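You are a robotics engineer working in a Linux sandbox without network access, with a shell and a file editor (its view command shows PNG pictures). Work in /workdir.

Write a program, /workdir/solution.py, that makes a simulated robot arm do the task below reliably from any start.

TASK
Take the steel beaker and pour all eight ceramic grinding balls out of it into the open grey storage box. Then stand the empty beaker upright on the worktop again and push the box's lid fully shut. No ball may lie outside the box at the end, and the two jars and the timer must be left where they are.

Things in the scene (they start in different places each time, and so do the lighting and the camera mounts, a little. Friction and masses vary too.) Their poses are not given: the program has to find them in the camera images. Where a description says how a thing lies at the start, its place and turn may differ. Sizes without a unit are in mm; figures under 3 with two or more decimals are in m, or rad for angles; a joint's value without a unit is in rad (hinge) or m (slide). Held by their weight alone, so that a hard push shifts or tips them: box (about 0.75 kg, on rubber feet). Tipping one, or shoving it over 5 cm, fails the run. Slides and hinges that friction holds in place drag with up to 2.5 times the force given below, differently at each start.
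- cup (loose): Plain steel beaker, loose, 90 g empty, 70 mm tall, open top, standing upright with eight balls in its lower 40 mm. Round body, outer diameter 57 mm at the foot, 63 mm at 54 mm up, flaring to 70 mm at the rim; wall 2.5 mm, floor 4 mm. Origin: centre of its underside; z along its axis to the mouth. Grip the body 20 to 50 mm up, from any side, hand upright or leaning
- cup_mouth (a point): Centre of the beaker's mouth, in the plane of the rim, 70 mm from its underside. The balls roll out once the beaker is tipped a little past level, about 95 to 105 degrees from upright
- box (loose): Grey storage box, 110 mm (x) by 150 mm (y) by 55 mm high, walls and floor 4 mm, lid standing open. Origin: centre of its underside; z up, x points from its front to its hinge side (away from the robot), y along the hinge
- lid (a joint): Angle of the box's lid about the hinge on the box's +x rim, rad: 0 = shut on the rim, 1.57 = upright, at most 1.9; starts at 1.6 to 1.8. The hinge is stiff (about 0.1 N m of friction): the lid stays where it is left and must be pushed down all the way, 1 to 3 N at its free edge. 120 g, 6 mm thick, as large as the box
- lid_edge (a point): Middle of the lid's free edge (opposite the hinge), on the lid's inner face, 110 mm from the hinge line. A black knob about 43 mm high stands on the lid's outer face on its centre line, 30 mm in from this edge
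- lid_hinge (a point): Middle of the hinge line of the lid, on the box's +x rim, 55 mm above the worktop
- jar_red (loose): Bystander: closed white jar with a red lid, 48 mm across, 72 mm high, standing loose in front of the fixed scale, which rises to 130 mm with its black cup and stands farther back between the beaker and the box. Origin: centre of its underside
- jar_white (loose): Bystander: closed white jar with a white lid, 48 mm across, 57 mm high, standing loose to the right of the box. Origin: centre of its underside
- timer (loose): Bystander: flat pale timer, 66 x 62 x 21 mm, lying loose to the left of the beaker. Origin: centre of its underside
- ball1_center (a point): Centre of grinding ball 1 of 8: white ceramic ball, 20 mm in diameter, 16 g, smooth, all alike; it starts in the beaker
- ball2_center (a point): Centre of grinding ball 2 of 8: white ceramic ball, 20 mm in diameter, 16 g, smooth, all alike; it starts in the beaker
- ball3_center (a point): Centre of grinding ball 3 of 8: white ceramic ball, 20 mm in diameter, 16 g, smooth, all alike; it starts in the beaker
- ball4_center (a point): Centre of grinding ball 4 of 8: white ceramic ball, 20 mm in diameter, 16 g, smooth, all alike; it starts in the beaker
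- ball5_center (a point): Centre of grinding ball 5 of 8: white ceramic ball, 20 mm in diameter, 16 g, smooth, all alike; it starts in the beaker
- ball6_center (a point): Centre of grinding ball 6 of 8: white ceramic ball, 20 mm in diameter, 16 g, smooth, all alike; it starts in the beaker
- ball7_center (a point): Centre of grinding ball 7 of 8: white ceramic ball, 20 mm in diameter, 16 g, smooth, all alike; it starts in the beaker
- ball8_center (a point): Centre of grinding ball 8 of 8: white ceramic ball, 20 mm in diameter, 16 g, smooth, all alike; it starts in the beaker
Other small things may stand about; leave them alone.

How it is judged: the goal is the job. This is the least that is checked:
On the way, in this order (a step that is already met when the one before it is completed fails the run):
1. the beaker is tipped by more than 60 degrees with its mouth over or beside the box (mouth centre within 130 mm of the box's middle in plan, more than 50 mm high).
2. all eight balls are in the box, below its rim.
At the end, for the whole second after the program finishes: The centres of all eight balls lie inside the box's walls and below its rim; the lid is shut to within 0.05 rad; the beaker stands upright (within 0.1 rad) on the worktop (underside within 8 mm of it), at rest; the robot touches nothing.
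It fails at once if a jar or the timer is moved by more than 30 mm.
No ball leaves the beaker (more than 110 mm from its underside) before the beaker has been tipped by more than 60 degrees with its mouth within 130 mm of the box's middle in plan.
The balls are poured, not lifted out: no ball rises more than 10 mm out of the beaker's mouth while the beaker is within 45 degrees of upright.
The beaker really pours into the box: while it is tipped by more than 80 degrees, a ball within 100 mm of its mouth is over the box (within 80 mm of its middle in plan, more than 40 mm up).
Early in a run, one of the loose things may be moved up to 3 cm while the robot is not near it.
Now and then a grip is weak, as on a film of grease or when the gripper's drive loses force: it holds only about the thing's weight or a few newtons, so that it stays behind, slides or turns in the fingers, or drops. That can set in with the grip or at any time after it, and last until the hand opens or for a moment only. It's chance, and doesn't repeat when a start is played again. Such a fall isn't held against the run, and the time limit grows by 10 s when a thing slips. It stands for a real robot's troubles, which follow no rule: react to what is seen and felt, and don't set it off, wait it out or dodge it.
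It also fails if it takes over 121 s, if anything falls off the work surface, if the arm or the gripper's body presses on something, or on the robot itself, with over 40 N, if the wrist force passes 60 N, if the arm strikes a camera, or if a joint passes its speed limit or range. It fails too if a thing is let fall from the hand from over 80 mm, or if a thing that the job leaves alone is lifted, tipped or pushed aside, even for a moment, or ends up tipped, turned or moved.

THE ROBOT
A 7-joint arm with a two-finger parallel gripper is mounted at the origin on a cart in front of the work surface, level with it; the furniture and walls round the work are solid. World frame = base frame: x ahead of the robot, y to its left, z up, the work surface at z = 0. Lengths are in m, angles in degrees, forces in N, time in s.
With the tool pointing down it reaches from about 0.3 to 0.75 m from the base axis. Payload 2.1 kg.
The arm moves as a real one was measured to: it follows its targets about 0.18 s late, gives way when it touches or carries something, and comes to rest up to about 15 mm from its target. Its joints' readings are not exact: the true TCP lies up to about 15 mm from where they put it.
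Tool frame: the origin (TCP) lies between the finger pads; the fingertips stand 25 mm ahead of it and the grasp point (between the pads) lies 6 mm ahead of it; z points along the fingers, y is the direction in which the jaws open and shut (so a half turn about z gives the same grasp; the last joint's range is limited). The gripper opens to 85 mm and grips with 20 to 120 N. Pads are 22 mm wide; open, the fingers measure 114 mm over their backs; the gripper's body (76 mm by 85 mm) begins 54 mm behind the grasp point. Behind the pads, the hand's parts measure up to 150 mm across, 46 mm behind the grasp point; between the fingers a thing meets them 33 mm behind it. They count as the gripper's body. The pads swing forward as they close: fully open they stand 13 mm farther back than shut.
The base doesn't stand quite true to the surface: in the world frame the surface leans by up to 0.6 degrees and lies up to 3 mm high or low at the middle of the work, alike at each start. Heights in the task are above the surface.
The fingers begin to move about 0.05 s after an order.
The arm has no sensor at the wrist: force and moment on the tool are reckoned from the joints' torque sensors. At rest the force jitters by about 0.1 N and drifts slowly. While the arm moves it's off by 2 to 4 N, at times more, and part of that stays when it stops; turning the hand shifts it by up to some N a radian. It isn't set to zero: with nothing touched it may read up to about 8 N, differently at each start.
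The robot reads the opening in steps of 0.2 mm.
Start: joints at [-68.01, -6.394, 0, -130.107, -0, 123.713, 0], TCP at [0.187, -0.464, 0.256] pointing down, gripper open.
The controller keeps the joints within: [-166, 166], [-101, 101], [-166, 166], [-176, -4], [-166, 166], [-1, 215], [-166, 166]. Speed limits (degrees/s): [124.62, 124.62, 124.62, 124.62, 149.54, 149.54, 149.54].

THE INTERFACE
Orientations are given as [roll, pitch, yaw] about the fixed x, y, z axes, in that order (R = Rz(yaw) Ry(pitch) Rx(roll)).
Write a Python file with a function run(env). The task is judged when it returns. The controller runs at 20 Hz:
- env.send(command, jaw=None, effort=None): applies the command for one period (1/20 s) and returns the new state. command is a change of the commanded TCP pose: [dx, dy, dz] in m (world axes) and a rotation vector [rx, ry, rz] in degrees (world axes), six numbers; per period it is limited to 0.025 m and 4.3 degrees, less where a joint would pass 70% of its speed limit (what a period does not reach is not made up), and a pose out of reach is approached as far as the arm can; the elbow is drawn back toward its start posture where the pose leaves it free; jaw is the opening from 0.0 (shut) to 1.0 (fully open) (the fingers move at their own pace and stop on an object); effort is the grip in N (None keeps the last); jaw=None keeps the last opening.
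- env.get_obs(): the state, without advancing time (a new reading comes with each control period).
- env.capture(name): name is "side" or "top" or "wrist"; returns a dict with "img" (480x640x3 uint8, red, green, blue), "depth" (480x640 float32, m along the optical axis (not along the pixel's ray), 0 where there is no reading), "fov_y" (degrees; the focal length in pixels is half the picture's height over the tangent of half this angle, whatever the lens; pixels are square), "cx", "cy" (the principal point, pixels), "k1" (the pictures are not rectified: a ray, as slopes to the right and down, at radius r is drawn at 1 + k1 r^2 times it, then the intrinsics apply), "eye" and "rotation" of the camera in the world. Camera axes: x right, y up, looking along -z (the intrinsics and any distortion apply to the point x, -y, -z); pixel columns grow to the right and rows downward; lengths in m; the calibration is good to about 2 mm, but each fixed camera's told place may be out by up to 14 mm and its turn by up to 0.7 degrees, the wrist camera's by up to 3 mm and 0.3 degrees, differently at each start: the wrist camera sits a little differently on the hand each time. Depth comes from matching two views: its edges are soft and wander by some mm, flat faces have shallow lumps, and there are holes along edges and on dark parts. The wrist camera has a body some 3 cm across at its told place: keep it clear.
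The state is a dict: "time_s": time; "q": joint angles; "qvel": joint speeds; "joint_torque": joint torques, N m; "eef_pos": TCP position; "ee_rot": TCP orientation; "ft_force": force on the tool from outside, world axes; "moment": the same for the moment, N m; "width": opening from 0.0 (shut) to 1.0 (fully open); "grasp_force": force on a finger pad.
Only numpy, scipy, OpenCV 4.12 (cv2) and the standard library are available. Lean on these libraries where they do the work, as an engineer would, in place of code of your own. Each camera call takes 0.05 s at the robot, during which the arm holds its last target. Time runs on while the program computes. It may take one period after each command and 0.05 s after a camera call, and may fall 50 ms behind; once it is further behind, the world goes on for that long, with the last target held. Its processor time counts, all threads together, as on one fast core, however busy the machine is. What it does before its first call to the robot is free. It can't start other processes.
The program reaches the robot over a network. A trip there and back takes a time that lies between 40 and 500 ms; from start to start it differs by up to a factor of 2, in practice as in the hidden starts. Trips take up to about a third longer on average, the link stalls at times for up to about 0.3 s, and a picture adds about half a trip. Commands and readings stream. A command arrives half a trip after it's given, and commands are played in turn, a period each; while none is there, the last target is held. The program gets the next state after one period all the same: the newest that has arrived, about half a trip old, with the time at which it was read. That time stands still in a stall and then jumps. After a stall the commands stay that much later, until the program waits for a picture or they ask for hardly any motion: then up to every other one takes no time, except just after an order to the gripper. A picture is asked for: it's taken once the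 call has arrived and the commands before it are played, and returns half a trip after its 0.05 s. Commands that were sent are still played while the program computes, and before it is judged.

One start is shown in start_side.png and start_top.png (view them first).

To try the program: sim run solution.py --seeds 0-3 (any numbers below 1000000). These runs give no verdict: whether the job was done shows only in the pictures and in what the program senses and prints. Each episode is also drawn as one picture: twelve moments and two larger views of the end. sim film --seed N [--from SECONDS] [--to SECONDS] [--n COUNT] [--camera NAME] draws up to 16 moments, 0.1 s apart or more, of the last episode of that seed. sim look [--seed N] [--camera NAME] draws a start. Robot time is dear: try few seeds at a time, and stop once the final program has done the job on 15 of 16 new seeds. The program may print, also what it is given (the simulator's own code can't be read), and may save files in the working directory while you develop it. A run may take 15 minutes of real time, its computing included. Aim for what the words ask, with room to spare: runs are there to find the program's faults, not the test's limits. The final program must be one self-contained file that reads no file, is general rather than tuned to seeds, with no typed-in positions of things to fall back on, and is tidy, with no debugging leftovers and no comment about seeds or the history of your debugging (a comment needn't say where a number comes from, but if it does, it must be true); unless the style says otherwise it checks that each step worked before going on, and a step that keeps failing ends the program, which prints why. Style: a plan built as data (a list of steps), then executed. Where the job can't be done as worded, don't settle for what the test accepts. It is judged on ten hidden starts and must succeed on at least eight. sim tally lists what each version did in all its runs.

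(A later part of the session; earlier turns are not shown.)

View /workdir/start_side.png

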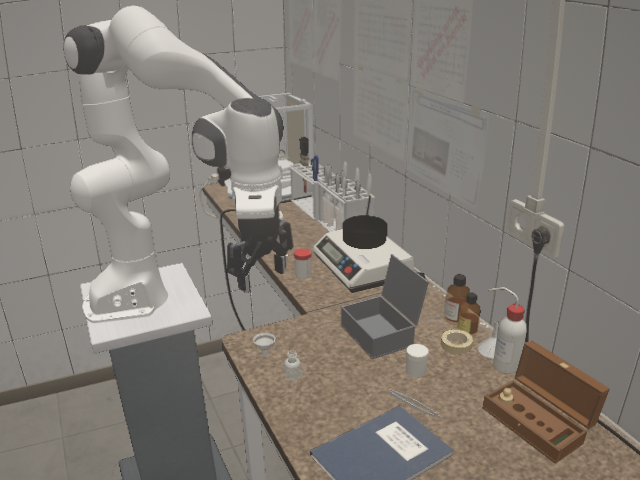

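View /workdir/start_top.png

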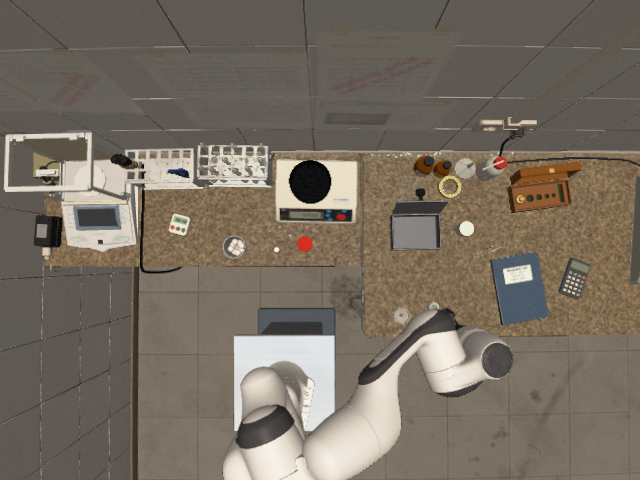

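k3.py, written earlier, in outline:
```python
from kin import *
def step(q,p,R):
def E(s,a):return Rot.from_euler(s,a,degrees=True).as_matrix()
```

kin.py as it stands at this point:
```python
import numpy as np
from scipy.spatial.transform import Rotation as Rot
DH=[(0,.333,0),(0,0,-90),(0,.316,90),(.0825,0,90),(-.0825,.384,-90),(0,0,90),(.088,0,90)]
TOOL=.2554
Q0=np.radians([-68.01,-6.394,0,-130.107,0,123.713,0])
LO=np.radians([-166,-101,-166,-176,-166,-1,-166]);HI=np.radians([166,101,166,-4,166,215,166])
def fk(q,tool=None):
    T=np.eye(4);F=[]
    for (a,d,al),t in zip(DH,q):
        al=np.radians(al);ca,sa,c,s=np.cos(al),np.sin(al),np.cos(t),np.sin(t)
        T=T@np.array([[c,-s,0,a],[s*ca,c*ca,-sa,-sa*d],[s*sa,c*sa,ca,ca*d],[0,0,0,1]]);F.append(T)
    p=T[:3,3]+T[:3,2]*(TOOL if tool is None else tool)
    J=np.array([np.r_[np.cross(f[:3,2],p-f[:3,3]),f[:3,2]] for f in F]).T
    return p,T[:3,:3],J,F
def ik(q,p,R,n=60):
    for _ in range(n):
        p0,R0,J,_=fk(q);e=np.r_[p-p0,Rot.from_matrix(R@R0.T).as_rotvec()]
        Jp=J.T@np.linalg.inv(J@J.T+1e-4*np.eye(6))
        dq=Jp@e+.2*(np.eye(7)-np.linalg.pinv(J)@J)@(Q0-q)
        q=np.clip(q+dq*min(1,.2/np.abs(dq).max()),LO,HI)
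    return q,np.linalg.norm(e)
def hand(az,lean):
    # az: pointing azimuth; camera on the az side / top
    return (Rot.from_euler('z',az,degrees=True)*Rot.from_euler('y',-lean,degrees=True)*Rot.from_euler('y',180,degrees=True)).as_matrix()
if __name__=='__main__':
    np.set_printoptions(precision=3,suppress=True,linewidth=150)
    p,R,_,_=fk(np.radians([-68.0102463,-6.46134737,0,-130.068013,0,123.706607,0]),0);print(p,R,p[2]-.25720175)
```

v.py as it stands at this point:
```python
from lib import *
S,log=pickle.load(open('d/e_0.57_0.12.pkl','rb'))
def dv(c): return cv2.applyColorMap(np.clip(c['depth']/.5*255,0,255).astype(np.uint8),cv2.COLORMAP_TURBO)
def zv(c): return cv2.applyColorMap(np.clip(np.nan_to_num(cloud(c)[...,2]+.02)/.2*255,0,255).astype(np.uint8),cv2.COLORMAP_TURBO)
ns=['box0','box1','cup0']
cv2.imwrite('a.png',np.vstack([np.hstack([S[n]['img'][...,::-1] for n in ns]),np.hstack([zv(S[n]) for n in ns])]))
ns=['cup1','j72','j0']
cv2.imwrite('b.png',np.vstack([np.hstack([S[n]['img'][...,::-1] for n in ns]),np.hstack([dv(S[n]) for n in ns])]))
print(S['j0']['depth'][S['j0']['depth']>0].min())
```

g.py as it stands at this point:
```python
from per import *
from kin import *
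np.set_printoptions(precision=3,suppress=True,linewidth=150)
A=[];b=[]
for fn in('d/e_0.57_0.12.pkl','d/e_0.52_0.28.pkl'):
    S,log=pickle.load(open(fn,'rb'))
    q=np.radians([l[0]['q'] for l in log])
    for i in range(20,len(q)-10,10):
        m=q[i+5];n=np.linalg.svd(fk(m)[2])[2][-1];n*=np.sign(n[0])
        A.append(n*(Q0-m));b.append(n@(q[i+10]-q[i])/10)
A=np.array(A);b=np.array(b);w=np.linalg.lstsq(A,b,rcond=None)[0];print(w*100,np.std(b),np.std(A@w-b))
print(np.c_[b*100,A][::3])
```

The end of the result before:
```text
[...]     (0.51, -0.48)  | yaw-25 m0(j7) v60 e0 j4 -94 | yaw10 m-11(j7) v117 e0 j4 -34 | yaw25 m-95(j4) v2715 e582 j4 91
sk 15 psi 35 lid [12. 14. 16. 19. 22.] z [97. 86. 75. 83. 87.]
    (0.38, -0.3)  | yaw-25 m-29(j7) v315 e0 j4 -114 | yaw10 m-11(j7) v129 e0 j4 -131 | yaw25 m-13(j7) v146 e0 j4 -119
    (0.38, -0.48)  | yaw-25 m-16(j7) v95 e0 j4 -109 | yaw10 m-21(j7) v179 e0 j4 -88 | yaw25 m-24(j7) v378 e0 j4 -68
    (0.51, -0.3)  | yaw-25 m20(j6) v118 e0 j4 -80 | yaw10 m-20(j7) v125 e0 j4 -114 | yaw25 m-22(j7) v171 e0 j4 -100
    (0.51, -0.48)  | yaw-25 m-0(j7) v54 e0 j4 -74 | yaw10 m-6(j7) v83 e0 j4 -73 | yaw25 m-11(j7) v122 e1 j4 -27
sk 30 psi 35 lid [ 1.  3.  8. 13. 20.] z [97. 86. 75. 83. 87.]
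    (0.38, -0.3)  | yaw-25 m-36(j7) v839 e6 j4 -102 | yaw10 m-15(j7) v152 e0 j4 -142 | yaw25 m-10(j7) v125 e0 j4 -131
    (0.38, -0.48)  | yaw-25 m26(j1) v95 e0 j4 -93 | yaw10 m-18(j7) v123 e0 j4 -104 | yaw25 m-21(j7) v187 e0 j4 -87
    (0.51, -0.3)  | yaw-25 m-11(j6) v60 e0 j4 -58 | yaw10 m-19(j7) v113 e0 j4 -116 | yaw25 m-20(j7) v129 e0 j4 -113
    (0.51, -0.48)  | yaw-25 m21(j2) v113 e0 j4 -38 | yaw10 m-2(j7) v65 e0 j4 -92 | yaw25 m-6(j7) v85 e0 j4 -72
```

```bash
cd /workdir; cat > k4.py <<'E'
from k3 import *
import k3
L=65
hp=(k3.hp-[0,0,H])@hand(0,60)   # tool frame
G=hand(0,L); cpt=(cp-[0,0,H])@G; ax=G[2]; mouth=ax*(.07-H)
def pose(b,yaw,az,phi,lean=65,lip=(-.012,-.018)):
    R=hand(az,lean)@E('z',phi);a=R@ax
    dn=np.array([0,0,-1.])+a*a[2];dn=dn/max(np.linalg.norm(dn),.7)
    l=R@mouth+.035*dn
    low=(np.vstack([hp,cpt])@R.T)[:,2].min()
    p=np.r_[np.r_[b]+(E('z',yaw)@[*lip,0])[:2]-l[:2],.073-low]
    return p,R,a,p+l
for phi in(0,45,70,90,110,125,140,150):
    p,R,a,l=pose([0,0],0,-80,phi);print(phi,'T',np.degrees(np.arccos(a[2])).round(),'az',np.degrees(np.arctan2(a[1],a[0])).round(),'tcp',p*1000,'lip',l*1000)
for az in(-50,-65,-80,-95,-110):
    cl=[]
    for phi in(0,45,70,90,110,125,140,150):
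        p,R,a,l=pose([0,0],0,az,phi);P=np.vstack([hp,cpt])@R.T+p
        d=np.maximum(np.abs(P-[.06,0,.11])-[.005,.075,.055],0);d[P[:,0]>.055,0]=0;cl.append(np.linalg.norm(d,axis=1).min()*1000)
    print(az,np.array(cl))
for b in[(.38,-.3),(.38,-.48),(.51,-.3),(.51,-.48)]:
  for rel in(-15,-25,-35,-50,-65):
    az=np.degrees(np.arctan2(b[1],b[0]))+rel
    p,R,_,_=pose(b,0,az,0);q=np.radians([0,20,0,-125,-70,120,-40]);q,_=ik(q,p,R);Q=[];em=0
    for phi in np.r_[np.zeros(40),np.linspace(0,90,50),np.linspace(90,150,90),np.full(40,150)]:
        p,R,_,_=pose(b,0,az,phi);q,e=step(q,p,R);Q.append(q);em=max(em,e)
    Q=np.degrees(Q);m=np.minimum(Q-np.degrees(LO),np.degrees(HI)-Q).min(0)
    print(b,rel,round(az),f'm{m.min():.0f}(j{m.argmin()+1}) v{np.abs(np.diff(Q,axis=0)).max()*20:.0f} e{em*1000:.0f}',Q[0],Q[-1])
E
python3 k4.py
```

```text
0 T nan az 69.0 tcp [-12. -18. 111.] lip [-12. -18. 143.]
45 T 41.0 az -180.0 tcp [ 34. -18. 120.] lip [-12. -18. 123.]
70 T 63.0 az 174.0 tcp [ 32. -23. 117.] lip [-12. -18. 101.]
90 T 80.0 az 167.0 tcp [ 25. -26. 116.] lip [-12. -18.  87.]
110 T 96.0 az 159.0 tcp [ 14. -28. 117.] lip [-12. -18.  79.]
125 T 107.0 az 151.0 tcp [  6. -28. 116.] lip [-12. -18.  73.]
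140 T 117.0 az 141.0 tcp [ -2. -26. 118.] lip [-12. -18.  73.]
150 T 122.0 az 132.0 tcp [ -6. -24. 119.] lip [-12. -18.  73.]
-50 [23.  0.  0.  0.  0.  2.  8. 12.]
-65 [23.  0.  0.  0.  0.  1.  8. 13.]
-80 [8. 0. 0. 0. 0. 2. 8. 7.]
-95 [0. 0. 0. 0. 0. 0. 0. 0.]
-110 [0. 0. 0. 0. 0. 0. 0. 0.]
(0.38, -0.3) -15 -53 m8(j5) v39 e0 [ -51.    4.   16. -159. -158.  130.   -8.] [ -36.    4.    1. -158. -157.  133.  142.]
(0.38, -0.3) -25 -63 m18(j4) v39 e0 [ -48.    6.   17. -158. -140.  128.  -13.] [ -30.    5.    0. -156. -140.  130.  137.]
(0.38, -0.3) -35 -73 m21(j4) v39 e0 [ -44.    8.   18. -155. -124.  124.  -18.] [ -24.    7.   -2. -154. -123.  127.  132.]
(0.38, -0.3) -50 -88 m27(j4) v39 e0 [ -38.   12.   18. -149. -103.  118.  -22.] [ -14.   11.   -7. -148. -101.  123.  127.]
(0.38, -0.3) -65 -103 m35(j4) v39 e0 [ -32.   17.   15. -140.  -86.  110.  -25.] [  -5.   16.  -13. -140.  -82.  118.  123.]
(0.38, -0.48) -15 -67 m10(j5) v38 e0 [ -59.   19.    9. -135. -156.  139.  -14.] [ -59.   19.    9. -133. -155.  140.  135.]
(0.38, -0.48) -25 -77 m27(j5) v39 e0 [ -53.   20.    7. -134. -139.  135.  -21.] [ -49.   20.    2. -132. -138.  138.  129.]
(0.38, -0.48) -35 -87 m41(j7) v39 e0 [ -48.   22.    4. -132. -123.  131.  -26.] [ -39.   21.   -5. -130. -121.  135.  125.]
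(0.38, -0.48) -50 -102 m48(j7) v39 e0 [ -41.   25.    2. -126. -102.  124.  -32.] [ -25.   26.  -16. -125.  -97.  131.  118.]
(0.38, -0.48) -65 -117 m55(j7) v39 e0 [ -35.   30.   -1. -117.  -83.  116.  -36.] [ -13.   33.  -25. -117.  -74.  126.  111.]
(0.51, -0.3) -15 -45 m9(j5) v38 e0 [ -47.   17.   18. -140. -157.  136.  -15.] [ -36.   16.    7. -139. -156.  139.  137.]
(0.51, -0.3) -25 -55 m26(j5) v39 e0 [ -42.   17.   16. -139. -140.  132.  -21.] [ -27.   17.    2. -138. -139.  136.  131.]
(0.51, -0.3) -35 -65 m39(j4) v39 e0 [ -36.   19.   15. -137. -125.  128.  -25.] [ -18.   18.   -4. -135. -123.  133.  126.]
(0.51, -0.3) -50 -80 m45(j4) v39 e0 [ -29.   23.   12. -131. -104.  120.  -30.] [  -4.   22.  -14. -130.  -99.  129.  120.]
(0.51, -0.3) -65 -95 m52(j7) v39 e0 [ -23.   28.   10. -122.  -86.  112.  -33.] [   6.   29.  -22. -122.  -77.  124.  114.]
(0.51, -0.48) -15 -58 m13(j5) v38 e0 [ -54.   30.   11. -118. -153.  145.  -22.] [ -54.   30.   12. -116. -152.  146.  127.]
(0.51, -0.48) -25 -68 m30(j5) v39 e0 [ -46.   30.    6. -117. -136.  141.  -27.] [ -41.   30.    1. -115. -134.  143.  123.]
(0.51, -0.48) -35 -78 m46(j5) v39 e0 [ -39.   31.    2. -115. -120.  136.  -33.] [ -29.   32.   -9. -113. -117.  141.  118.]
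(0.51, -0.48) -50 -93 m56(j7) v39 e0 [ -31.   35.   -2. -109.  -98.  128.  -39.] [ -13.   38.  -24. -108.  -89.  138.  110.]
(0.51, -0.48) -65 -108 m50(j2) v38 e0 [-26.  41.  -5. -99. -79. 118. -45.] [  -4.   45.  -32. -100.  -63.  131.  100.]
/workdir/k4.py:14: RuntimeWarning: invalid value encountered in arccos
  p,R,a,l=pose([0,0],0,-80,phi);print(phi,'T',np.degrees(np.arccos(a[2])).round(),'az',np.degrees(np.arctan2(a[1],a[0])).round(),'tcp',p*1000,'lip',l*1000)
```

```bash
cd /workdir; cat > k4.py <<'E'
from k3 import *
import k3,sys
L=float(sys.argv[1]);LE=float(sys.argv[2]);PH=float(sys.argv[3])
hp=(k3.hp-[0,0,H])@hand(0,60)   # tool frame
hp=np.vstack([hp[:-4],[[-.0703+a,.0203+b,-.118+c] for a in(-.017,.017) for b in(-.017,.017) for c in(-.017,.017)]])
G=hand(0,L); cpt=(cp-[0,0,H])@G; ax=G[2]; mouth=ax*(.07-H)
def pose(b,yaw,az,phi,lip=(-.012,-.018)):
    R=hand(az,np.interp(phi,[0,PH],[L,LE]))@E('z',-phi);a=R@ax
    dn=np.array([0,0,-1.])+a*a[2];dn=dn/max(np.linalg.norm(dn),.7)
    l=R@mouth+.035*dn
    low=(np.vstack([hp,cpt])@R.T)[:,2].min()
    p=np.r_[np.r_[b]+(E('z',yaw)@[*lip,0])[:2]-l[:2],.073-low]
    return p,R,a,p+l
PS=(1,45,70,90,110,120,PH)
for phi in PS:
    p,R,a,l=pose([0,0],0,-80,phi);print(phi,'T',np.degrees(np.arccos(a[2])).round(),'az',np.degrees(np.arctan2(a[1],a[0])).round(),'tcp',p*1000,'lip',l*1000,'cam',(p+R@[-.07,.02,-.118])*1000)
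for az in(-50,-65,-80,-95,-110):
    cl=[]
    for phi in PS:
        p,R,a,l=pose([0,0],0,az,phi);P=np.vstack([hp,cpt])@R.T+p
        d=np.maximum(np.abs(P-[.06,0,.11])-[.005,.075,.055],0);d[P[:,0]>.055,0]=0;cl.append(np.linalg.norm(d,axis=1).min()*1000)
    print(az,np.array(cl))
for b in[(.38,-.3),(.38,-.48),(.51,-.3),(.51,-.48)]:
  for rel in(-15,-20,-25,-35,-50):
    az=np.degrees(np.arctan2(b[1],b[0]))+rel
    p,R,_,_=pose(b,0,az,0);q=np.radians([0,20,0,-125,-70,120,-40]);q,_=ik(q,p,R);Q=[];em=0
    for phi in np.r_[np.zeros(40),np.linspace(0,90,50),np.linspace(90,PH,90),np.full(40,PH)]:
        p,R,_,_=pose(b,0,az,phi);q,e=step(q,p,R);Q.append(q);em=max(em,e)
    Q=np.degrees(Q);m=np.minimum(Q-np.degrees(LO),np.degrees(HI)-Q).min(0)
    print(b,rel,round(az),f'm{m.min():.0f}(j{m.argmin()+1}) v{np.abs(np.diff(Q,axis=0)).max()*20:.0f} e{em*1000:.0f}',Q[0],Q[-1])
E
python3 k4.py 68 72 130
```

```text
1 T 1.0 az 12.0 tcp [-13. -18. 111.] lip [-12. -18. 143.] cam [ -7.  68. 220.]
45 T 42.0 az 20.0 tcp [-55. -34. 120.] lip [-12. -18. 122.] cam [-10.  73. 195.]
70 T 65.0 az 26.0 tcp [-52. -37. 117.] lip [-12. -18.  99.] cam [  1.  83. 162.]
90 T 83.0 az 31.0 tcp [-43. -37. 117.] lip [-12. -18.  86.] cam [  5.  92. 137.]
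110 T 100.0 az 38.0 tcp [-32. -33. 118.] lip [-12. -18.  78.] cam [  4. 100. 116.]
120 T 109.0 az 42.0 tcp [-26. -31. 116.] lip [-12. -18.  73.] cam [  1. 105. 104.]
130.0 T 117.0 az 47.0 tcp [-21. -27. 122.] lip [-12. -18.  77.] cam [ -3. 109. 101.]
-50 [24. 51. 45. 39. 32. 31. 28.]
-65 [24. 58. 53. 45. 35. 31. 28.]
-80 [ 9. 45. 30. 29. 28. 32. 29.]
-95 [ 0. 30.  7.  5.  0.  2.  9.]
-110 [ 0. 18.  0.  0.  0.  0.  0.]
(0.38, -0.3) -15 -53 m-1(j5) v37 e0 [ -50.    6.   15. -160. -158.  125.   -7.] [ -32.    6.   -3. -161. -160.  121. -134.]
(0.38, -0.3) -20 -58 m8(j5) v37 e0 [ -48.    6.   16. -160. -149.  124.  -10.] [ -29.    6.   -3. -160. -151.  120. -136.]
(0.38, -0.3) -25 -63 m15(j4) v38 e0 [ -46.    7.   17. -158. -141.  123.  -12.] [ -26.    7.   -4. -159. -142.  120. -138.]
(0.38, -0.3) -35 -73 m16(j4) v38 e0 [ -42.    9.   18. -155. -125.  120.  -16.] [ -19.    9.   -5. -156. -126.  118. -142.]
(0.38, -0.3) -50 -88 m19(j7) v38 e0 [ -36.   14.   17. -149. -104.  114.  -20.] [  -9.   13.   -9. -150. -103.  115. -147.]
(0.38, -0.48) -15 -67 m1(j5) v37 e0 [ -57.   20.    7. -136. -157.  134.  -12.] [ -46.   20.   -4. -137. -159.  131. -137.]
(0.38, -0.48) -20 -72 m10(j5) v37 e0 [ -54.   20.    6. -136. -149.  133.  -15.] [ -43.   20.   -5. -136. -151.  130. -140.]
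(0.38, -0.48) -25 -77 m19(j5) v37 e0 [ -51.   21.    5. -135. -140.  131.  -18.] [ -40.   21.   -7. -136. -142.  129. -143.]
(0.38, -0.48) -35 -87 m18(j7) v37 e0 [ -46.   22.    4. -132. -125.  127.  -23.] [ -32.   22.  -11. -133. -126.  127. -148.]
(0.38, -0.48) -50 -102 m10(j7) v38 e0 [ -39.   26.    1. -126. -103.  121.  -29.] [ -21.   27.  -18. -127. -102.  124. -156.]
(0.51, -0.3) -15 -45 m1(j5) v37 e0 [ -45.   17.   16. -142. -158.  131.  -13.] [ -25.   17.   -4. -142. -160.  128. -136.]
(0.51, -0.3) -20 -50 m9(j5) v37 e0 [ -42.   18.   16. -141. -149.  129.  -16.] [ -22.   17.   -5. -142. -151.  128. -139.]
(0.51, -0.3) -25 -55 m18(j5) v37 e0 [ -40.   18.   15. -140. -141.  128.  -19.] [ -18.   18.   -6. -141. -143.  127. -142.]
(0.51, -0.3) -35 -65 m19(j7) v37 e0 [ -34.   20.   14. -138. -126.  124.  -23.] [ -11.   19.  -10. -138. -126.  125. -147.]
(0.51, -0.3) -50 -80 m12(j7) v38 e0 [ -27.   24.   12. -131. -105.  117.  -28.] [  -0.   24.  -16. -132. -103.  122. -154.]
(0.51, -0.48) -15 -58 m4(j5) v36 e0 [ -51.   30.    9. -119. -155.  140.  -18.] [ -42.   29.   -1. -120. -158.  138. -141.]
(0.51, -0.48) -20 -63 m13(j5) v36 e0 [ -48.   30.    7. -119. -146.  139.  -22.] [ -38.   29.   -4. -119. -149.  137. -145.]
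(0.51, -0.48) -25 -68 m18(j7) v37 e0 [ -44.   30.    5. -118. -138.  137.  -24.] [ -33.   30.   -7. -119. -140.  136. -148.]
(0.51, -0.48) -35 -78 m13(j7) v37 e0 [ -38.   32.    1. -116. -122.  133.  -30.] [ -24.   32.  -13. -116. -123.  134. -153.]
(0.51, -0.48) -50 -93 m3(j7) v38 e0 [ -30.   36.   -3. -109. -100.  125.  -37.] [ -12.   38.  -23. -111.  -96.  131. -163.]
```

```bash
cd /workdir; cat > solution.py <<'E'
"""Pour the grinding balls from the beaker into the box, stand the beaker back, shut the lid.

The top camera finds the things roughly; the wrist camera measures them close up, relative to
the hand. The beaker is held with a leaning hand and emptied by rolling the last joint, toward
the open lid. The job is the list PLAN at the end of this file. Units: m, degrees, N, s.
"""
from collections import deque, namedtuple
from functools import lru_cache
from itertools import product

import cv2
import numpy as np
from scipy import ndimage
from scipy.optimize import least_squares
from scipy.spatial import cKDTree
from scipy.spatial.transform import Rotation, Slerp

RATE = 20
UP = np.array([0.0, 0.0, 1.0])

# The things.
CUP_HEIGHT = 0.070
CUP_PROFILE = ([0.0, 0.054, 0.070], [0.0285, 0.0315, 0.035])  # heights, outer radii
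CUP_RIM = 0.035
CUP_WALL = 0.0025
BOX_HALF = np.array([0.055, 0.075])
BOX_HEIGHT = 0.055
LID_LENGTH = 0.110
LID_THICKNESS = 0.006
BALLS = 8

# The grip on the beaker.
GRIP_LEAN = 65.0
GRIP_HEIGHT = 0.040
GRIP_AHEAD = 0.009  # from the TCP to the beaker's axis, along the fingers
GRIP_FORCE = 70.0
STANDOFF = 0.085
JAW_SPAN = 0.085

# The pour.
POUR_HEADING = -27.0  # from the direction base -> box; leaves room in all the wrist's joints
POUR_LEAN = 70.0
POUR_ROLL = 133.0
POUR_GAP = 0.018  # between the box's rim and the lowest point of hand and beaker

# The push on the lid, made with the fingers astride its knob.
PUSH_LEAN = 15.0
PUSH_JAW = 0.85
PUSH_TIP = np.array([-0.011, 0.0, 0.016])  # leading edge of the fingertips, tool frame
PUSH_FORCE = 9.0
LID_SHUT = 1.5


class StepFailed(Exception):
    """A step's check did not hold."""


class Slipped(StepFailed):
    """The beaker has moved in the fingers or left them."""


# ---------------------------------------------------------------- geometry

Pose = namedtuple("Pose", "pos rot")


def turn(axes, angles):
    return Rotation.from_euler(axes, angles, degrees=True)


def heading_of(v):
    return np.degrees(np.arctan2(v[1], v[0]))


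def angle_between(a, b):
    return np.degrees(np.arccos(np.clip(a @ b, -1.0, 1.0)))


def hand(heading, lean, roll=0.0):
    """Fingers leaning from straight down toward `heading`, the camera on that same side."""
    return turn("ZYZ", [heading, 180.0 - lean, -roll])


def shifted(pose, offset):
    return Pose(pose.pos + offset, pose.rot)


def cuboid_distance(points, half):
    d = np.abs(points) - half
    return np.linalg.norm(np.maximum(d, 0), axis=-1) + np.minimum(d.max(axis=-1), 0)


def thinned(points, count):
    return points[::len(points) // count + 1]


def hand_distance(points):
    """Distance of tool-frame points from the open hand, its camera and the wrist."""
    folded = np.c_[points[:, 0], np.abs(points[:, 1]), points[:, 2]]
    parts = [([0, 0.050, -0.007], [0.011, 0.008, 0.020]),
             ([0, 0.048, -0.055], [0.020, 0.027, 0.028]),
             ([0, 0, -0.100], [0.038, 0.043, 0.052]),
             ([0, 0, -0.220], [0.050, 0.050, 0.072]),
             ([-0.070, 0, -0.118], [0.018, 0.040, 0.018])]
    return np.min([cuboid_distance(folded - centre, half) for centre, half in parts], axis=0)


# Corners of the hand as it is when it holds the beaker, tool frame.
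HAND_CORNERS = np.array(
    [[sx * x, sy * y, z] for sx, sy in product((1, -1), repeat=2) for x, y, z in
     [(0.011, 0.038, 0.020), (0.014, 0.058, -0.040), (0.014, 0.070, -0.067), (0.033, 0.033, -0.070)]])


class Cup(namedtuple("Cup", "base axis")):
    """The beaker: centre of its underside and its axis."""

    def moved(self, pose):
        return Cup(pose.pos + pose.rot.apply(self.base), pose.rot.apply(self.axis))

    @property
    def mouth(self):
        return self.base + CUP_HEIGHT * self.axis

    @property
    def tilt(self):
        return angle_between(self.axis, UP)

    @property
    def downhill(self):
        """Direction across the mouth toward its lowest point; fades out when upright."""
        down = self.axis * self.axis[2] - UP
        return down / max(np.linalg.norm(down), 0.7)

    @property
    def lowest(self):
        slope = np.linalg.norm(self.axis[:2])
        return min(self.base[2] - CUP_PROFILE[1][0] * slope, self.mouth[2] - CUP_RIM * slope)

    def cylindrical(self, points):
        """Height along the axis and offset from it."""
        height = (points - self.base) @ self.axis
        return height, points - self.base - np.outer(height, self.axis)


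class Box(namedtuple("Box", "x y yaw lid")):
    """The box: its place and turn on the worktop and the angle of its lid."""

    def to_world(self, point):
        return turn("z", self.yaw).apply(point) + [self.x, self.y, 0]

    def to_local(self, points):
        return (points - [self.x, self.y, 0]) @ turn("z", self.yaw).as_matrix()

    def distance(self, points):
        local = self.to_local(points)
        walls = np.maximum(np.abs(cuboid_distance(local[:, :2], BOX_HALF - 0.002)) - 0.002,
                           local[:, 2] - BOX_HEIGHT)
        on_lid = (local - [BOX_HALF[0], 0, BOX_HEIGHT]) @ turn("y", self.lid).as_matrix()
        half = np.array([LID_LENGTH / 2, BOX_HALF[1], LID_THICKNESS / 2])
        return np.minimum(walls, cuboid_distance(on_lid - half * [-1, 0, 1], half))


_axis_in_hand = hand(0, GRIP_LEAN).inv().apply(UP)
NOMINAL_HOLD = Cup(GRIP_AHEAD * UP - GRIP_HEIGHT * _axis_in_hand, _axis_in_hand)


# ---------------------------------------------------------------- perception

@lru_cache(maxsize=None)
def pixel_rays(shape, fov_y, cx, cy, k1):
    focal = shape[0] / 2 / np.tan(np.radians(fov_y) / 2)
    matrix = np.array([[focal, 0, cx], [0, focal, cy], [0, 0, 1]])
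    pixels = np.indices(shape, np.float32)[::-1].reshape(2, -1).T
    slopes = cv2.undistortPoints(pixels[:, None], matrix, np.array([k1, 0, 0, 0]))[:, 0]
    return np.c_[slopes[:, 0], -slopes[:, 1], -np.ones(len(slopes))].reshape(*shape, 3)


def camera_pose(shot):
    return Pose(np.asarray(shot["eye"]), turn("xyz", shot["rotation"]))


def point_cloud(shot, stride):
    """World points and their colours."""
    rays = pixel_rays(shot["depth"].shape, shot["fov_y"], shot["cx"], shot["cy"], shot["k1"])
    rays, depth, colour = (a[::stride, ::stride] for a in (rays, shot["depth"], shot["img"]))
    seen = depth > 0
    camera = camera_pose(shot)
    return (rays[seen] * depth[seen, None]) @ camera.rot.as_matrix().T + camera.pos, colour[seen]


def fit_worktop(points, tolerance):
    """Coefficients of the plane z = a x + b y + c, by random sample consensus."""
    points = thinned(points[np.abs(points[:, 2]) < 0.04], 3000)
    if len(points) < 200:
        raise StepFailed("the worktop is not in view")
    rows, z = np.c_[points[:, :2], np.ones(len(points))], points[:, 2]
    triples = np.random.default_rng(0).integers(len(points), size=(150, 3))
    planes = (np.linalg.pinv(rows[triples]) @ z[triples, None])[..., 0]
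    plane = planes[(np.abs(rows @ planes.T - z[:, None]) < tolerance).sum(axis=0).argmax()]
    for _ in range(3):
        near = np.abs(rows @ plane - z) < tolerance
        plane = np.linalg.lstsq(rows[near], z[near], rcond=None)[0]
    return plane


class Overview:
    """Height and brightness maps of the arm's workspace, from the top camera."""

    CELL = 0.003
    XS = np.arange(0.20, 0.74, CELL)
    YS = np.arange(-0.70, 0.56, CELL)

    def __init__(self, shot):
        points, colour = point_cloud(shot, 1)
        shape = (len(self.XS), len(self.YS))
        cells = np.rint((points[:, :2] - [self.XS[0], self.YS[0]]) / self.CELL).astype(int)
        keep = ((cells >= 0) & (cells < shape)).all(axis=1) & (points[:, 2] < 0.3)
        points, colour, cells = points[keep], colour[keep], cells[keep]
        plane = fit_worktop(points, 0.005)
        points[:, 2] -= points[:, :2] @ plane[:2] + plane[2]
        order = np.argsort(points[:, 2])
        source = np.full(shape, -1)
        source[tuple(cells[order].T)] = order
        nearest = ndimage.distance_transform_edt(source < 0, return_distances=False, return_indices=True)
        source = source[tuple(nearest)]
        self.points = points
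        self.height = points[source, 2]
        self.white = colour.min(axis=1)[source] / np.percentile(colour.min(axis=1), 98)

    @staticmethod
    def mismatch(image, template, weight):
        """Weighted mean square difference from the template, at every cell."""
        image, weight = image.astype(np.float32), weight / weight.sum()
        return (cv2.filter2D(image ** 2, -1, weight) - 2 * cv2.filter2D(image, -1, template * weight)
                + (template ** 2 * weight).sum())

    def grid(self, reach):
        steps = np.arange(-round(reach / self.CELL), round(reach / self.CELL) + 1) * self.CELL
        return np.meshgrid(steps, steps, indexing="ij")

    def find_box(self):
        gx, gy = self.grid(0.114)
        height, yaws, costs = np.clip(self.height, 0, 0.12), np.arange(-45, 46, 5), []
        for yaw in np.radians(yaws):
            x, y = gx * np.cos(yaw) + gy * np.sin(yaw), gy * np.cos(yaw) - gx * np.sin(yaw)
            outside = cuboid_distance(np.dstack([x, y]), BOX_HALF - 0.002)
            lid = (x > 0.055) & (x < 0.068) & (np.abs(y) < 0.07)
            wall = (np.abs(outside) < 0.004) & (x < 0.045)
            low = ((outside < -0.014) | (np.abs(outside - 0.017) < 0.005)) & (x < 0.035)
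            weight = sum(part / part.sum() for part in (lid, wall, low))
            costs.append(self.mismatch(height, 0.12 * lid + 0.04 * wall, weight))
        k, i, j = np.unravel_index(np.argmin(costs), np.shape(costs))
        if costs[k][i, j] > 0.02 ** 2:
            raise StepFailed("no open box in the top picture")
        return Box(self.XS[i], self.YS[j], float(yaws[k]), 97.0)

    def find_cup(self, box):
        """A free-standing disc, white in the middle, on the far side of the scale from the box."""
        r = np.hypot(*self.grid(0.054))
        cost = self.mismatch(np.maximum(self.height, 0), 0.045 * (r < CUP_RIM),
                             1.0 * ((r < 0.031) | ((r > 0.044) & (r < 0.053)))) / 0.02 ** 2
        cost += self.mismatch(self.white, np.where(r < 0.022, 0.8, 0.4),
                              1.0 * ((r < 0.019) | ((r > 0.027) & (r < 0.034)))) / 0.3 ** 2
        cost[:, self.YS < box.y + 0.2] = np.inf
        i, j = np.unravel_index(cost.argmin(), cost.shape)
        if cost[i, j] > 1.6:
            raise StepFailed("no beaker in the top picture")
        return np.array([self.XS[i], self.YS[j], 0.0])

    def find_lane(self, cup, box):
        """x of the lowest way over the worktop from beaker to box, and the tallest thing on it."""
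        stretch = self.height[:, (self.YS > box.y + 0.14) & (self.YS < cup[1] - 0.05)]
        stretch = ndimage.median_filter(stretch, 3)
        tallest = ndimage.maximum_filter1d(stretch.max(axis=1), round(0.14 / self.CELL))
        void = ndimage.maximum_filter1d((stretch < -0.05).mean(axis=1), round(0.09 / self.CELL))
        i = np.argmin(np.maximum(tallest, CUP_HEIGHT) + (void > 0.2) + 0.1 * self.XS)
        return self.XS[i], max(tallest[i], CUP_HEIGHT)


class CloseUp:
    """A wrist picture. `points` are levelled about the TCP, with z the height over the worktop."""

    def __init__(self, shot, mount):
        camera = camera_pose(shot)
        rot = camera.rot * mount.rot.inv()
        self.tool = Pose(camera.pos - rot.apply(mount.pos), rot)
        self.mount = mount
        self.raw, colour = point_cloud(shot, 2)
        self.in_hand = (self.raw - self.tool.pos) @ rot.as_matrix()
        self.bright = colour.max(axis=1) > 55

    def level(self):
        plane = fit_worktop(self.raw[np.linalg.norm(self.in_hand, axis=1) < 0.5], 0.002)
        self.floor = plane @ [*self.tool.pos[:2], 1]
        self.lean = Rotation.align_vectors([[-plane[0], -plane[1], 1]], [UP])[0]
        self.hand = Pose(self.tool.pos - self.floor * UP, self.lean.inv() * self.tool.rot)
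        self.points = self.in_hand @ self.hand.rot.as_matrix().T + self.hand.pos
        self.eye = self.hand.pos + self.hand.rot.apply(self.mount.pos)
        return self

    def target(self, pose):
        """The robot's coordinates of a pose given in this picture's levelled coordinates."""
        return Pose(pose.pos + self.floor * UP, self.lean * pose.rot)

    def standing_cup(self, near):
        """The beaker that stands upright within some 5 cm of `near`."""
        wall = self.points[(self.points[:, 2] > 0.012) & (self.points[:, 2] < CUP_HEIGHT)]
        wall = wall[np.linalg.norm(wall[:, :2] - near[:2], axis=1) < 0.1]
        sample = thinned(wall, 500)
        if len(sample) < 50:
            raise StepFailed("nothing stands where the beaker should be")
        centres = near[:2] + np.array(list(product(np.arange(-0.054, 0.055, 0.004), repeat=2)))
        off = (np.linalg.norm(sample[:, :2] - centres[:, None], axis=2)
               - np.interp(sample[:, 2], *CUP_PROFILE) + CUP_WALL / 2)
        guess = Cup(np.append(centres[(np.abs(off) < 0.004).sum(axis=1).argmax()], 0), UP)
        cup = fit_cup(wall, self.eye, guess, free=[0, 1])
        if cup is None:
            raise StepFailed("the thing in view is no upright beaker")
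        return cup

    def held_cup(self, guess):
        """The beaker in the tool frame."""
        cup = fit_cup(self.in_hand[self.bright], self.mount.pos, guess, free=[0, 1, 2, 3, 4])
        if cup is None:
            raise Slipped("the beaker is not between the fingers")
        return cup

    def holds_balls(self, cup):
        """Whether anything is seen inside the held beaker."""
        height, offset = cup.cylindrical(self.in_hand)
        inside = (height > 0.012) & (height < 0.06) & (np.linalg.norm(offset, axis=1) < 0.021)
        return inside.sum() > 120

    def box(self, guess, search=0.0):
        """The box, looked for up to `search` from the guess."""
        points = self.points[(self.points[:, 2] > 0.028) & (self.points[:, 2] < 0.175)
                             & (np.linalg.norm(self.in_hand, axis=1) > 0.075)]
        points = points[np.linalg.norm(points[:, :2] - guess[:2], axis=1) < 0.13 + search]
        if len(points) < 300:
            raise StepFailed("the box is not in view")
        sample, shifts = thinned(points, 300), np.arange(-search, search + 0.001, 0.01)
        box = min((guess._replace(x=guess.x + dx, y=guess.y + dy) for dx, dy in product(shifts, shifts)),
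                  key=lambda b: np.minimum(np.abs(b.distance(sample)), 0.012).sum())
        for scale in (0.02, 0.006):
            sample = thinned(points[np.abs(box.distance(points)) < scale], 800)
            if len(sample) < 100:
                raise StepFailed("the thing in view is not the box")
            fit = least_squares(lambda v: Box(*v).distance(sample), box, loss="cauchy", f_scale=scale / 4,
                                x_scale=[1, 1, 600, 600], max_nfev=25)
            box = Box(*fit.x)
        if np.mean(np.abs(fit.fun) < 0.003) < 0.7:
            raise StepFailed("the thing in view is not the box")
        return box

    def balls_in(self, box):
        """Count the balls' crowns on the floor of the box."""
        local = box.to_local(self.points)
        inside = (cuboid_distance(local[:, :2], BOX_HALF) < -0.010) & (np.abs(local[:, 2] - 0.025) < 0.005)
        crowns, count = local[inside, :2], 0
        while len(crowns):
            crowd = cKDTree(crowns).query_ball_point(crowns, 0.006, return_length=True)
            if crowd.max() < 10:
                break
            crowns = crowns[np.linalg.norm(crowns - crowns[crowd.argmax()], axis=1) > 0.012]
            count += 1
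        return count


def fit_cup(points, eye, guess, free):
    """Fit the beaker's wall to the points. `free` picks from x, y, z and two tilts. None: no fit."""
    across = np.linalg.svd([guess.axis])[2][1:]

    def build(values):
        change = np.zeros(5)
        change[free] = values
        axis = guess.axis + change[3:] @ across / GRIP_HEIGHT
        axis /= np.linalg.norm(axis)
        return Cup(guess.base + change[:3] + GRIP_HEIGHT * (guess.axis - axis), axis)

    def misfit(values, sample):
        height, offset = build(values).cylindrical(sample)
        inner = ((eye - sample) * offset).sum(axis=1) < 0
        radial = np.linalg.norm(offset, axis=1) - np.interp(height, *CUP_PROFILE) + CUP_WALL * inner
        return np.hypot(radial, height - np.clip(height, 0, CUP_HEIGHT))

    points = thinned(points[np.linalg.norm(points - guess.mouth, axis=1) < 0.1], 6000)
    values = np.zeros(len(free))
    for scale in (0.015, 0.007, 0.004):
        sample = thinned(points[misfit(values, points) < scale], 700)
        if len(sample) < 100:
            return None
        fit = least_squares(misfit, values, args=(sample,), loss="cauchy", f_scale=scale / 4,
                            x_scale=0.01, max_nfev=20)
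        values = fit.x
    cup = build(values)
    height, offset = cup.cylindrical(sample[fit.fun < 0.002])
    around = np.degrees(np.arctan2(*(offset[height > 0.045] @ across.T).T))
    covered = np.histogram(around, 12, (-180, 180))[0] >= 3
    return cup if np.mean(fit.fun < 0.002) > 0.6 and covered.sum() >= 7 else None


# ---------------------------------------------------------------- motion

class Arm:
    """Streams smooth paths and trims away the offset at which the arm follows them."""

    def __init__(self, env):
        self.env = env
        self.state = env.get_obs()
        self.goal = self.sent = self.pose
        self.trail = deque([self.goal] * 12, maxlen=12)
        self.trim = np.zeros(6)
        self.guard = None
        camera, back = camera_pose(env.capture("wrist")), self.pose.rot.inv()
        self.mount = Pose(back.apply(camera.pos - self.pose.pos), back * camera.rot)

    @property
    def pose(self):
        return Pose(np.array(self.state["eef_pos"]), turn("xyz", self.state["ee_rot"]))

    @property
    def opening(self):
        return self.state["width"] * JAW_SPAN

    def step(self, goal, trim=True, **gripper):
        if trim:
            # The readings are late, so they are compared with the nearest of the earlier goals.
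            now, earlier = self.pose, list(self.trail)[:7]
            errors = np.c_[[g.pos - now.pos for g in earlier],
                           (Rotation.concatenate([g.rot for g in earlier]) * now.rot.inv()).as_rotvec()]
            error = errors[np.linalg.norm(errors * np.repeat([1, 0.15], 3), axis=1).argmin()]
            limit = np.repeat([0.02, 0.1], 3)
            self.trim = np.clip(self.trim + 0.06 * error, -limit, limit)
        command = Pose(goal.pos + self.trim[:3], Rotation.from_rotvec(self.trim[3:]) * goal.rot)
        change = np.r_[command.pos - self.sent.pos, (command.rot * self.sent.rot.inv()).as_rotvec(degrees=True)]
        self.state = self.env.send(change, **gripper)
        self.goal, self.sent = goal, command
        self.trail.append(goal)
        if self.guard:
            self.guard()

    def move(self, *poses, speed=0.25, spin=50.0, trim=True, until=None):
        """Pass through the poses, rounding the corners. True if `until` stopped the move."""
        poses = [self.goal, *poses]
        spans = [max(np.linalg.norm(b.pos - a.pos) / speed, np.degrees((b.rot * a.rot.inv()).magnitude()) / spin,
                     1e-3) for a, b in zip(poses, poses[1:])]
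        knots = np.r_[0, np.cumsum(spans)]
        times = np.clip(np.arange(-6, knots[-1] * RATE + 7) / RATE, 0, knots[-1])
        path = np.array([np.interp(times, knots, c) for c in np.transpose([p.pos for p in poses])]).T
        quats = Slerp(knots, Rotation.concatenate([p.rot for p in poses]))(times).as_quat()
        quats[1:] *= np.cumprod(np.sign((quats[1:] * quats[:-1]).sum(axis=1)))[:, None]
        path, quats = (ndimage.gaussian_filter1d(a, 3.0, axis=0, mode="nearest", radius=6) for a in (path, quats))
        for pos, quat in zip(path, quats):
            self.step(Pose(pos, Rotation.from_quat(quat)), trim)
            if until and until():
                return True
        return False

    def wait(self, seconds, trim=True):
        for _ in range(round(seconds * RATE)):
            self.step(self.goal, trim)

    def settle(self, tolerance=0.002):
        self.wait(0.4)
        for _ in range(2 * RATE):
            if np.linalg.norm(self.pose.pos - self.goal.pos) < tolerance:
                return
            self.step(self.goal)
        if np.linalg.norm(self.pose.pos - self.goal.pos) > 0.012:
            raise StepFailed("the arm does not reach its target")

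    def jaws(self, opening, effort=GRIP_FORCE):
        """Move the fingers and wait until they stand still."""
        self.step(self.goal, False, jaw=opening, effort=effort)
        self.wait(0.6, False)
        for _ in range(10):
            before = self.opening
            self.wait(0.2, False)
            if abs(self.opening - before) < 0.0005:
                break

    def force(self):
        readings = []
        for _ in range(5):
            self.step(self.goal, False)
            readings.append(self.state["ft_force"])
        return np.mean(readings, axis=0)

    def look(self):
        return CloseUp(self.env.capture("wrist"), self.mount)


# ---------------------------------------------------------------- the job

class Job:
    """What is known about the scene, and the steps that act on it."""

    def __init__(self, env):
        self.arm = Arm(env)
        self.hold = NOMINAL_HOLD

    def report(self, text):
        print(f"[{self.arm.state['time_s']:5.1f} s] {text}")

    def survey(self):
        self.overview = Overview(self.arm.env.capture("top"))
        self.box = self.overview.find_box()
        self.rough_cup = self.overview.find_cup(self.box)
        self.cup = Cup(self.rough_cup, UP)
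        self.lane, tallest = self.overview.find_lane(self.rough_cup, self.box)
        self.carry_height = tallest + 0.025 + GRIP_HEIGHT
        self.report(f"beaker near {self.rough_cup[:2].round(3)}, box near {np.round(self.box[:3], 3)}")

    def over_cup(self):
        heading = heading_of(self.cup.base) - 60
        return Pose(self.cup.base + turn("z", heading).apply([-0.09, 0, 0.19]), hand(heading, 40))

    def go_to_cup(self):
        self.arm.move(Pose(np.array([self.lane - 0.05, self.box.y + 0.1, 0.27]), hand(-140, 0)),
                      self.over_cup(), speed=0.3, spin=65)

    def grip_pose(self, heading, hold=NOMINAL_HOLD):
        rot = hand(heading, GRIP_LEAN)
        rot = Rotation.align_vectors([UP], [rot.apply(hold.axis)])[0] * rot
        return Pose(self.cup.base - rot.apply(hold.base), rot)

    def standoff(self, heading):
        grip = self.grip_pose(heading)
        return shifted(grip, grip.rot.apply(-STANDOFF * UP) + 0.015 * UP)

    def choose_grip(self):
        """Measure the beaker and take the side from which the hand has the most room."""
        arm = self.arm
        arm.move(self.over_cup())
        arm.wait(0.3)
        view = arm.look().level()
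        self.cup = view.standing_cup(self.cup.base)
        scene = np.vstack([view.points[hand_distance(view.in_hand) > 0.03], self.overview.points])
        reach = np.linalg.norm(scene[:, :2] - self.cup.base[:2], axis=1)
        scene = view.points[hand_distance(view.in_hand) > 0.03]
        reach = np.linalg.norm(scene[:, :2] - self.cup.base[:2], axis=1)
        scene = thinned(scene[(reach > CUP_RIM + 0.008) & (reach < 0.25) & (scene[:, 2] > 0.010)], 5000)

        def room(heading):
            grip = self.grip_pose(heading)
            gaps = hand_distance(grip.rot.inv().apply(scene - grip.pos))
            return np.sort(np.r_[gaps, [0.02] * 5])[4]

        usual = heading_of(self.cup.base) - 55
        self.heading = max(usual + np.arange(-30, 26, 5), key=lambda h: room(h) - 1e-4 * abs(h - usual))
        self.report(f"beaker at {self.cup.base[:2].round(3)}, gripped toward {self.heading:.0f} deg "
                    f"with {room(self.heading) * 1000:.0f} mm of room")
        self.stand = view

    def grip(self):
        arm = self.arm
        arm.move(self.stand.target(self.standoff(self.heading)), speed=0.15)
        arm.settle(0.004)
        self.stand = arm.look().level()
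        self.cup = self.stand.standing_cup(self.cup.base)
        grip = self.stand.target(self.grip_pose(self.heading))
        arm.move(shifted(grip, grip.rot.apply(-0.05 * UP)), speed=0.08)
        arm.move(grip, speed=0.05)
        arm.settle(0.0015)
        arm.jaws(0.0)
        if not 0.055 < arm.opening < 0.068:
            raise Slipped(f"the fingers closed to {arm.opening * 1000:.0f} mm")
        self.hold = NOMINAL_HOLD
        self.check_hold()
        arm.move(shifted(grip, 0.02 * UP), speed=0.05)
        arm.wait(0.4)
        self.check_hold()

    def check_hold(self):
        view = self.arm.look()
        hold = view.held_cup(self.hold)
        slid = np.linalg.norm(hold.mouth - self.hold.mouth)
        turned = angle_between(hold.axis, self.hold.axis)
        self.report(f"hold: slid {slid * 1000:.1f} mm, turned {turned:.1f} deg, {((hold.mouth - NOMINAL_HOLD.mouth) * 1000).round(1)} "
                    f"{self.arm.opening * 1000:.1f} {self.arm.state['grasp_force']:.1f} balls {view.holds_balls(hold)}")
        self.hold = hold
        return view

    def lane_poses(self):
        """From over the beaker's place to where the camera sees the box past the beaker."""
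        z = self.carry_height + self.stand.floor
        rot = hand(self.heading, GRIP_LEAN)
        outlook = np.array([self.lane, self.box.y + 0.30, z + 0.005])
        heading = heading_of([self.box.x, self.box.y] - outlook[:2])
        return [Pose(np.array([*self.cup.base[:2], z]), rot),
                Pose(np.array([self.lane, self.cup.base[1], z]), rot),
                Pose(outlook, hand(heading, GRIP_LEAN - 8))]

    def carry(self):
        arm = self.arm
        poses = self.lane_poses()
        arm.move(poses[0], speed=0.12)
        arm.move(*poses[1:], speed=0.2, spin=40)
        arm.wait(0.3)
        self.site = self.check_hold().level()
        self.box = self.site.box(self.box, search=0.06)
        self.report(f"box at {np.round(self.box, 3)}")

    def pour_pose(self, roll):
        """The hand's pose at this roll, with the beaker's lip just over the box."""
        heading = heading_of(self.box[:2]) + POUR_HEADING
        rot = hand(heading, np.interp(roll, [0, POUR_ROLL], [GRIP_LEAN, POUR_LEAN]), roll)
        cup = self.hold.moved(Pose(np.zeros(3), rot))
        flow = np.radians(heading + 118 - self.box.yaw)
        lip = self.box.to_world([-0.010 - 0.018 * np.cos(flow), -0.032 * np.sin(flow), 0])
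        pos = lip - (cup.mouth + CUP_RIM * cup.downhill)
        pos[2] = (BOX_HEIGHT + POUR_GAP + np.interp(roll, [30, 80], [0.015, 0])
                  - min(cup.lowest, rot.apply(HAND_CORNERS)[:, 2].min()))
        return self.site.target(Pose(pos, rot))

    def entry_pose(self):
        pos = self.box.to_world([-0.07, 0.17, self.carry_height])
        pos[0] = min(pos[0], self.lane)
        return self.site.target(Pose(pos, hand(heading_of(self.box[:2]) + POUR_HEADING, GRIP_LEAN)))

    def pour(self):
        arm = self.arm
        arm.move(self.entry_pose(), self.pour_pose(35), speed=0.15, spin=35)
        arm.move(*map(self.pour_pose, (45, 55)), spin=30)
        arm.settle(0.004)
        self.check_hold()
        arm.move(*map(self.pour_pose, (65, 75, 85)), spin=25)
        arm.move(*map(self.pour_pose, np.linspace(90, POUR_ROLL, 8)), spin=13)
        arm.wait(0.8)
        if self.check_hold().holds_balls(self.hold):
            raise StepFailed("balls are left in the beaker")

    def carry_back(self):
        arm = self.arm
        arm.move(*map(self.pour_pose, np.linspace(POUR_ROLL, 35, 8)), self.entry_pose(),
                 *self.lane_poses()[:0:-1], speed=0.22, spin=60)
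        arm.move(self.lane_poses()[0], speed=0.2)

    def set_down(self):
        arm = self.arm
        arm.move(shifted(self.stand.target(self.grip_pose(self.heading, self.hold)), 0.02 * UP), speed=0.12)
        arm.settle(0.004)
        self.stand = self.check_hold().level()
        down = self.stand.target(self.grip_pose(self.heading, self.hold))
        arm.move(shifted(down, -0.001 * UP), speed=0.03)
        arm.wait(0.5)
        arm.jaws(1.0)
        arm.move(shifted(down, down.rot.apply(-0.05 * UP)), self.stand.target(self.standoff(self.heading)), speed=0.1)
        arm.wait(0.3)
        self.cup = arm.look().level().standing_cup(self.cup.base)
        self.report(f"beaker stands at {self.cup.base[:2].round(3)}")

    def over_box(self):
        return Pose(self.box.to_world([0.05, 0, 0.235]), hand(self.box.yaw + 180, -5))

    def go_to_box(self):
        self.arm.move(shifted(self.over_cup(), 0.03 * UP),
                      Pose(np.array([self.lane, self.box.y + 0.3, 0.25]), hand(-100, 10)),
                      self.over_box(), speed=0.3, spin=60)

    def count_balls(self):
        self.arm.wait(0.4)
        self.site = self.arm.look().level()
        self.box = self.site.box(self.box, search=0.03)
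        count = self.site.balls_in(self.box)
        self.report(f"{count} balls in the box at {np.round(self.box, 3)}")

    def push_pose(self, angle, radius, gap=0.0):
        """The fingertips on the lid's outer face, `radius` from the hinge, at this lid angle."""
        rot = hand(self.box.yaw + 180, -PUSH_LEAN)
        tip = turn("y", angle).apply([-radius, 0, LID_THICKNESS + gap]) + [BOX_HALF[0], 0, BOX_HEIGHT]
        return self.site.target(Pose(self.box.to_world(tip) - rot.apply(PUSH_TIP), rot))

    def shut_lid(self):
        arm, start = self.arm, self.box.lid
        arm.step(arm.goal, jaw=PUSH_JAW)

        def radius(angle):
            # The fingers slide toward the hinge: their friction then holds the box down.
            return np.interp(angle, [0, 100], [0.078, 0.094])

        behind = self.push_pose(start, radius(start), np.interp(start, [75, 105], [0.015, 0.026]))
        arm.move(shifted(behind, behind.rot.apply(-0.05 * UP)), speed=0.15)
        arm.move(behind, speed=0.08)
        arm.settle(0.004)
        arm.move(*(self.push_pose(a, radius(a)) for a in np.linspace(start, 8, 12)), speed=0.05, trim=False)
        arm.wait(0.4, False)
        free = arm.force()[2]
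        arm.move(self.push_pose(0, radius(0), -0.02), speed=0.015, trim=False,
                 until=lambda: arm.state["ft_force"][2] - free > PUSH_FORCE)
        arm.wait(0.5, False)
        self.report(f"pressed {arm.force()[2] - free:.1f} N, z {(arm.pose.pos - self.push_pose(0, radius(0)).pos).round(4)}, goal {(arm.goal.pos - self.push_pose(0, radius(0)).pos).round(4)}")
        arm.move(shifted(arm.goal, 0.08 * UP), speed=0.15, trim=False)
        arm.move(self.over_box())
        arm.wait(0.3)
        self.site = arm.look().level()
        self.box = self.site.box(self.box._replace(lid=0.0))
        self.report(f"lid at {np.round(self.box, 3)}")
        if self.box.lid > LID_SHUT:
            raise StepFailed(f"the lid is {self.box.lid:.1f} deg open")


PLAN = [Job.survey, Job.go_to_cup, Job.choose_grip, Job.grip, Job.carry, Job.pour, Job.carry_back,
        Job.set_down, Job.go_to_box, Job.count_balls, Job.shut_lid]


def run(env):
    job = Job(env)
    for step in PLAN:
        try:
            step(job)
        except StepFailed as failure:
            job.report(f"stopped in {step.__name__}: {failure}")
            return
    job.report("done")
E
cat > rec.py <<'E'

import pickle as _pk, os as _os
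class _Rec:
    def __init__(s,env): s.e=env; s.log=[]; s.shots=[]
    def get_obs(s): return s.e.get_obs()
    def send(s,c,**k):
        o=s.e.send(c,**k); s.log.append((o,np.array(c),k)); return o
    def capture(s,n):
        c=s.e.capture(n); s.shots.append((n,s.e.get_obs()['time_s'],c)); return c
_run=run
def run(env):
    r=_Rec(env); tag='%04d'%(abs(env.get_obs()['ft_force'][0])*1e4%1e4); print('tag',tag)
    try: _run(r)
    finally: _pk.dump((r.log,r.shots),open(f'd/r_{tag}.pkl','wb'))
E
cat > go.sh <<'E'
cat solution.py rec.py > t.py; sim run t.py --seeds $1
E
cat > o.py <<'E'
from solution import *
import pickle,glob,time
for f in sorted(glob.glob('d/s*.pkl')):
    d=pickle.load(open(f,'rb'));t=time.time();o=Overview(d['top']);b=o.find_box();c=o.find_cup(b);print(np.round(b,3),c,o.find_lane(c,b),time.time()-t)
cam=camera_pose(d['wrist']);back=turn('xyz',d['obs']['ee_rot']).inv();M=Pose(back.apply(cam.pos-d['obs']['eef_pos']),back*cam.rot)
for fn,c0,b0 in(('d/e_0.57_0.12.pkl',[.569,.116,0],[.389,-.421,-24,97]),('d/e_0.52_0.28.pkl',[.521,.281,0],[.473,-.298,8,97])):
    S,log=pickle.load(open(fn,'rb'))
    for n in['box0','box1']:t=time.time();v=CloseUp(S[n],M).level();b=v.box(Box(*b0),.06);print(n,np.round(b,4),v.floor,v.balls_in(b),time.time()-t)
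    for n in['cup0','cup1']:t=time.time();v=CloseUp(S[n],M).level();c=v.standing_cup(np.array(c0));print(n,c,time.time()-t,fit_cup(v.points,v.eye,c,[0,1,2,3,4]))
print(NOMINAL_HOLD,hand(10,65).as_matrix())
import kin;print(kin.hand(10,65))
E
python3 o.py
```

```text
[  0.392  -0.421 -25.     97.   ] [0.569 0.116 0.   ] (np.float64(0.4250000000000002), np.float64(0.07612914408290068)) 0.7282216548919678
[ 0.488 -0.451 -5.    97.   ] [0.428 0.143 0.   ] (np.float64(0.4070000000000002), np.float64(0.0753805525145309)) 0.7621779441833496
[  0.395  -0.46  -20.     97.   ] [0.539 0.098 0.   ] (np.float64(0.4280000000000002), np.float64(0.07536426032766386)) 0.5452146530151367
[ 0.473 -0.298  5.    97.   ] [0.521 0.281 0.   ] (np.float64(0.4100000000000002), np.float64(0.07537190158990514)) 0.5624899864196777
[  0.455  -0.382 -20.     97.   ] [0.416 0.281 0.   ] (np.float64(0.4100000000000002), np.float64(0.07556210491059585)) 0.5422790050506592
[  0.497  -0.394 -15.     97.   ] [0.422 0.254 0.   ] (np.float64(0.4160000000000002), np.float64(0.07747891132993096)) 0.5673258304595947
box0 [  0.381   -0.4505 -23.3983  96.6442] 0.003344112906019407 0 0.2744934558868408
box1 [  0.3868  -0.4411 -22.8598  97.011 ] 0.0023246097989962754 0 0.2501406669616699
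cup0 Cup(base=array([0.5654483, 0.1154614, 0.       ]), axis=array([0., 0., 1.])) 0.1069176197052002 Cup(base=array([0.5653798 , 0.11708539, 0.00077257]), axis=array([ 0.00237723, -0.02985117,  0.99955153]))
cup1 Cup(base=array([0.56634049, 0.11822235, 0.        ]), axis=array([0., 0., 1.])) 0.09387874603271484 Cup(base=array([0.5664518 , 0.1181202 , 0.00094613]), axis=array([-0.00250418,  0.0017259 ,  0.99999538]))
box0 [ 0.4965 -0.3366  5.7438 94.0179] 0.0015650543279301429 0 0.19159746170043945
box1 [ 0.5057 -0.3286  6.5515 95.1274] 0.001443833321047484 0 0.15996599197387695
cup0 Cup(base=array([0.53662225, 0.26414259, 0.        ]), axis=array([0., 0., 1.])) 0.0814516544342041 Cup(base=array([0.53602299, 0.26506515, 0.00065691]), axis=array([ 0.01197986, -0.01812568,  0.99976394]))
cup1 Cup(base=array([0.53687727, 0.26710358, 0.        ]), axis=array([0., 0., 1.])) 0.11526751518249512 Cup(base=array([0.53702293, 0.26713245, 0.0007636 ]), axis=array([-2.28943400e-03, -4.12238517e-04,  9.99997294e-01]))
Cup(base=array([0.03625231, 0.        , 0.02590473]), axis=array([-0.90630779,  0.        , -0.42261826])) [[-0.41619774 -0.17364818  0.89253894]
 [-0.07338689  0.98480775  0.1573787 ]
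 [-0.90630779  0.         -0.42261826]]
[[-4.16197741e-01 -1.73648178e-01  8.92538935e-01]
 [-7.33868910e-02  9.84807753e-01  1.57378696e-01]
 [-9.06307787e-01  1.38777878e-17 -4.22618262e-01]]
```

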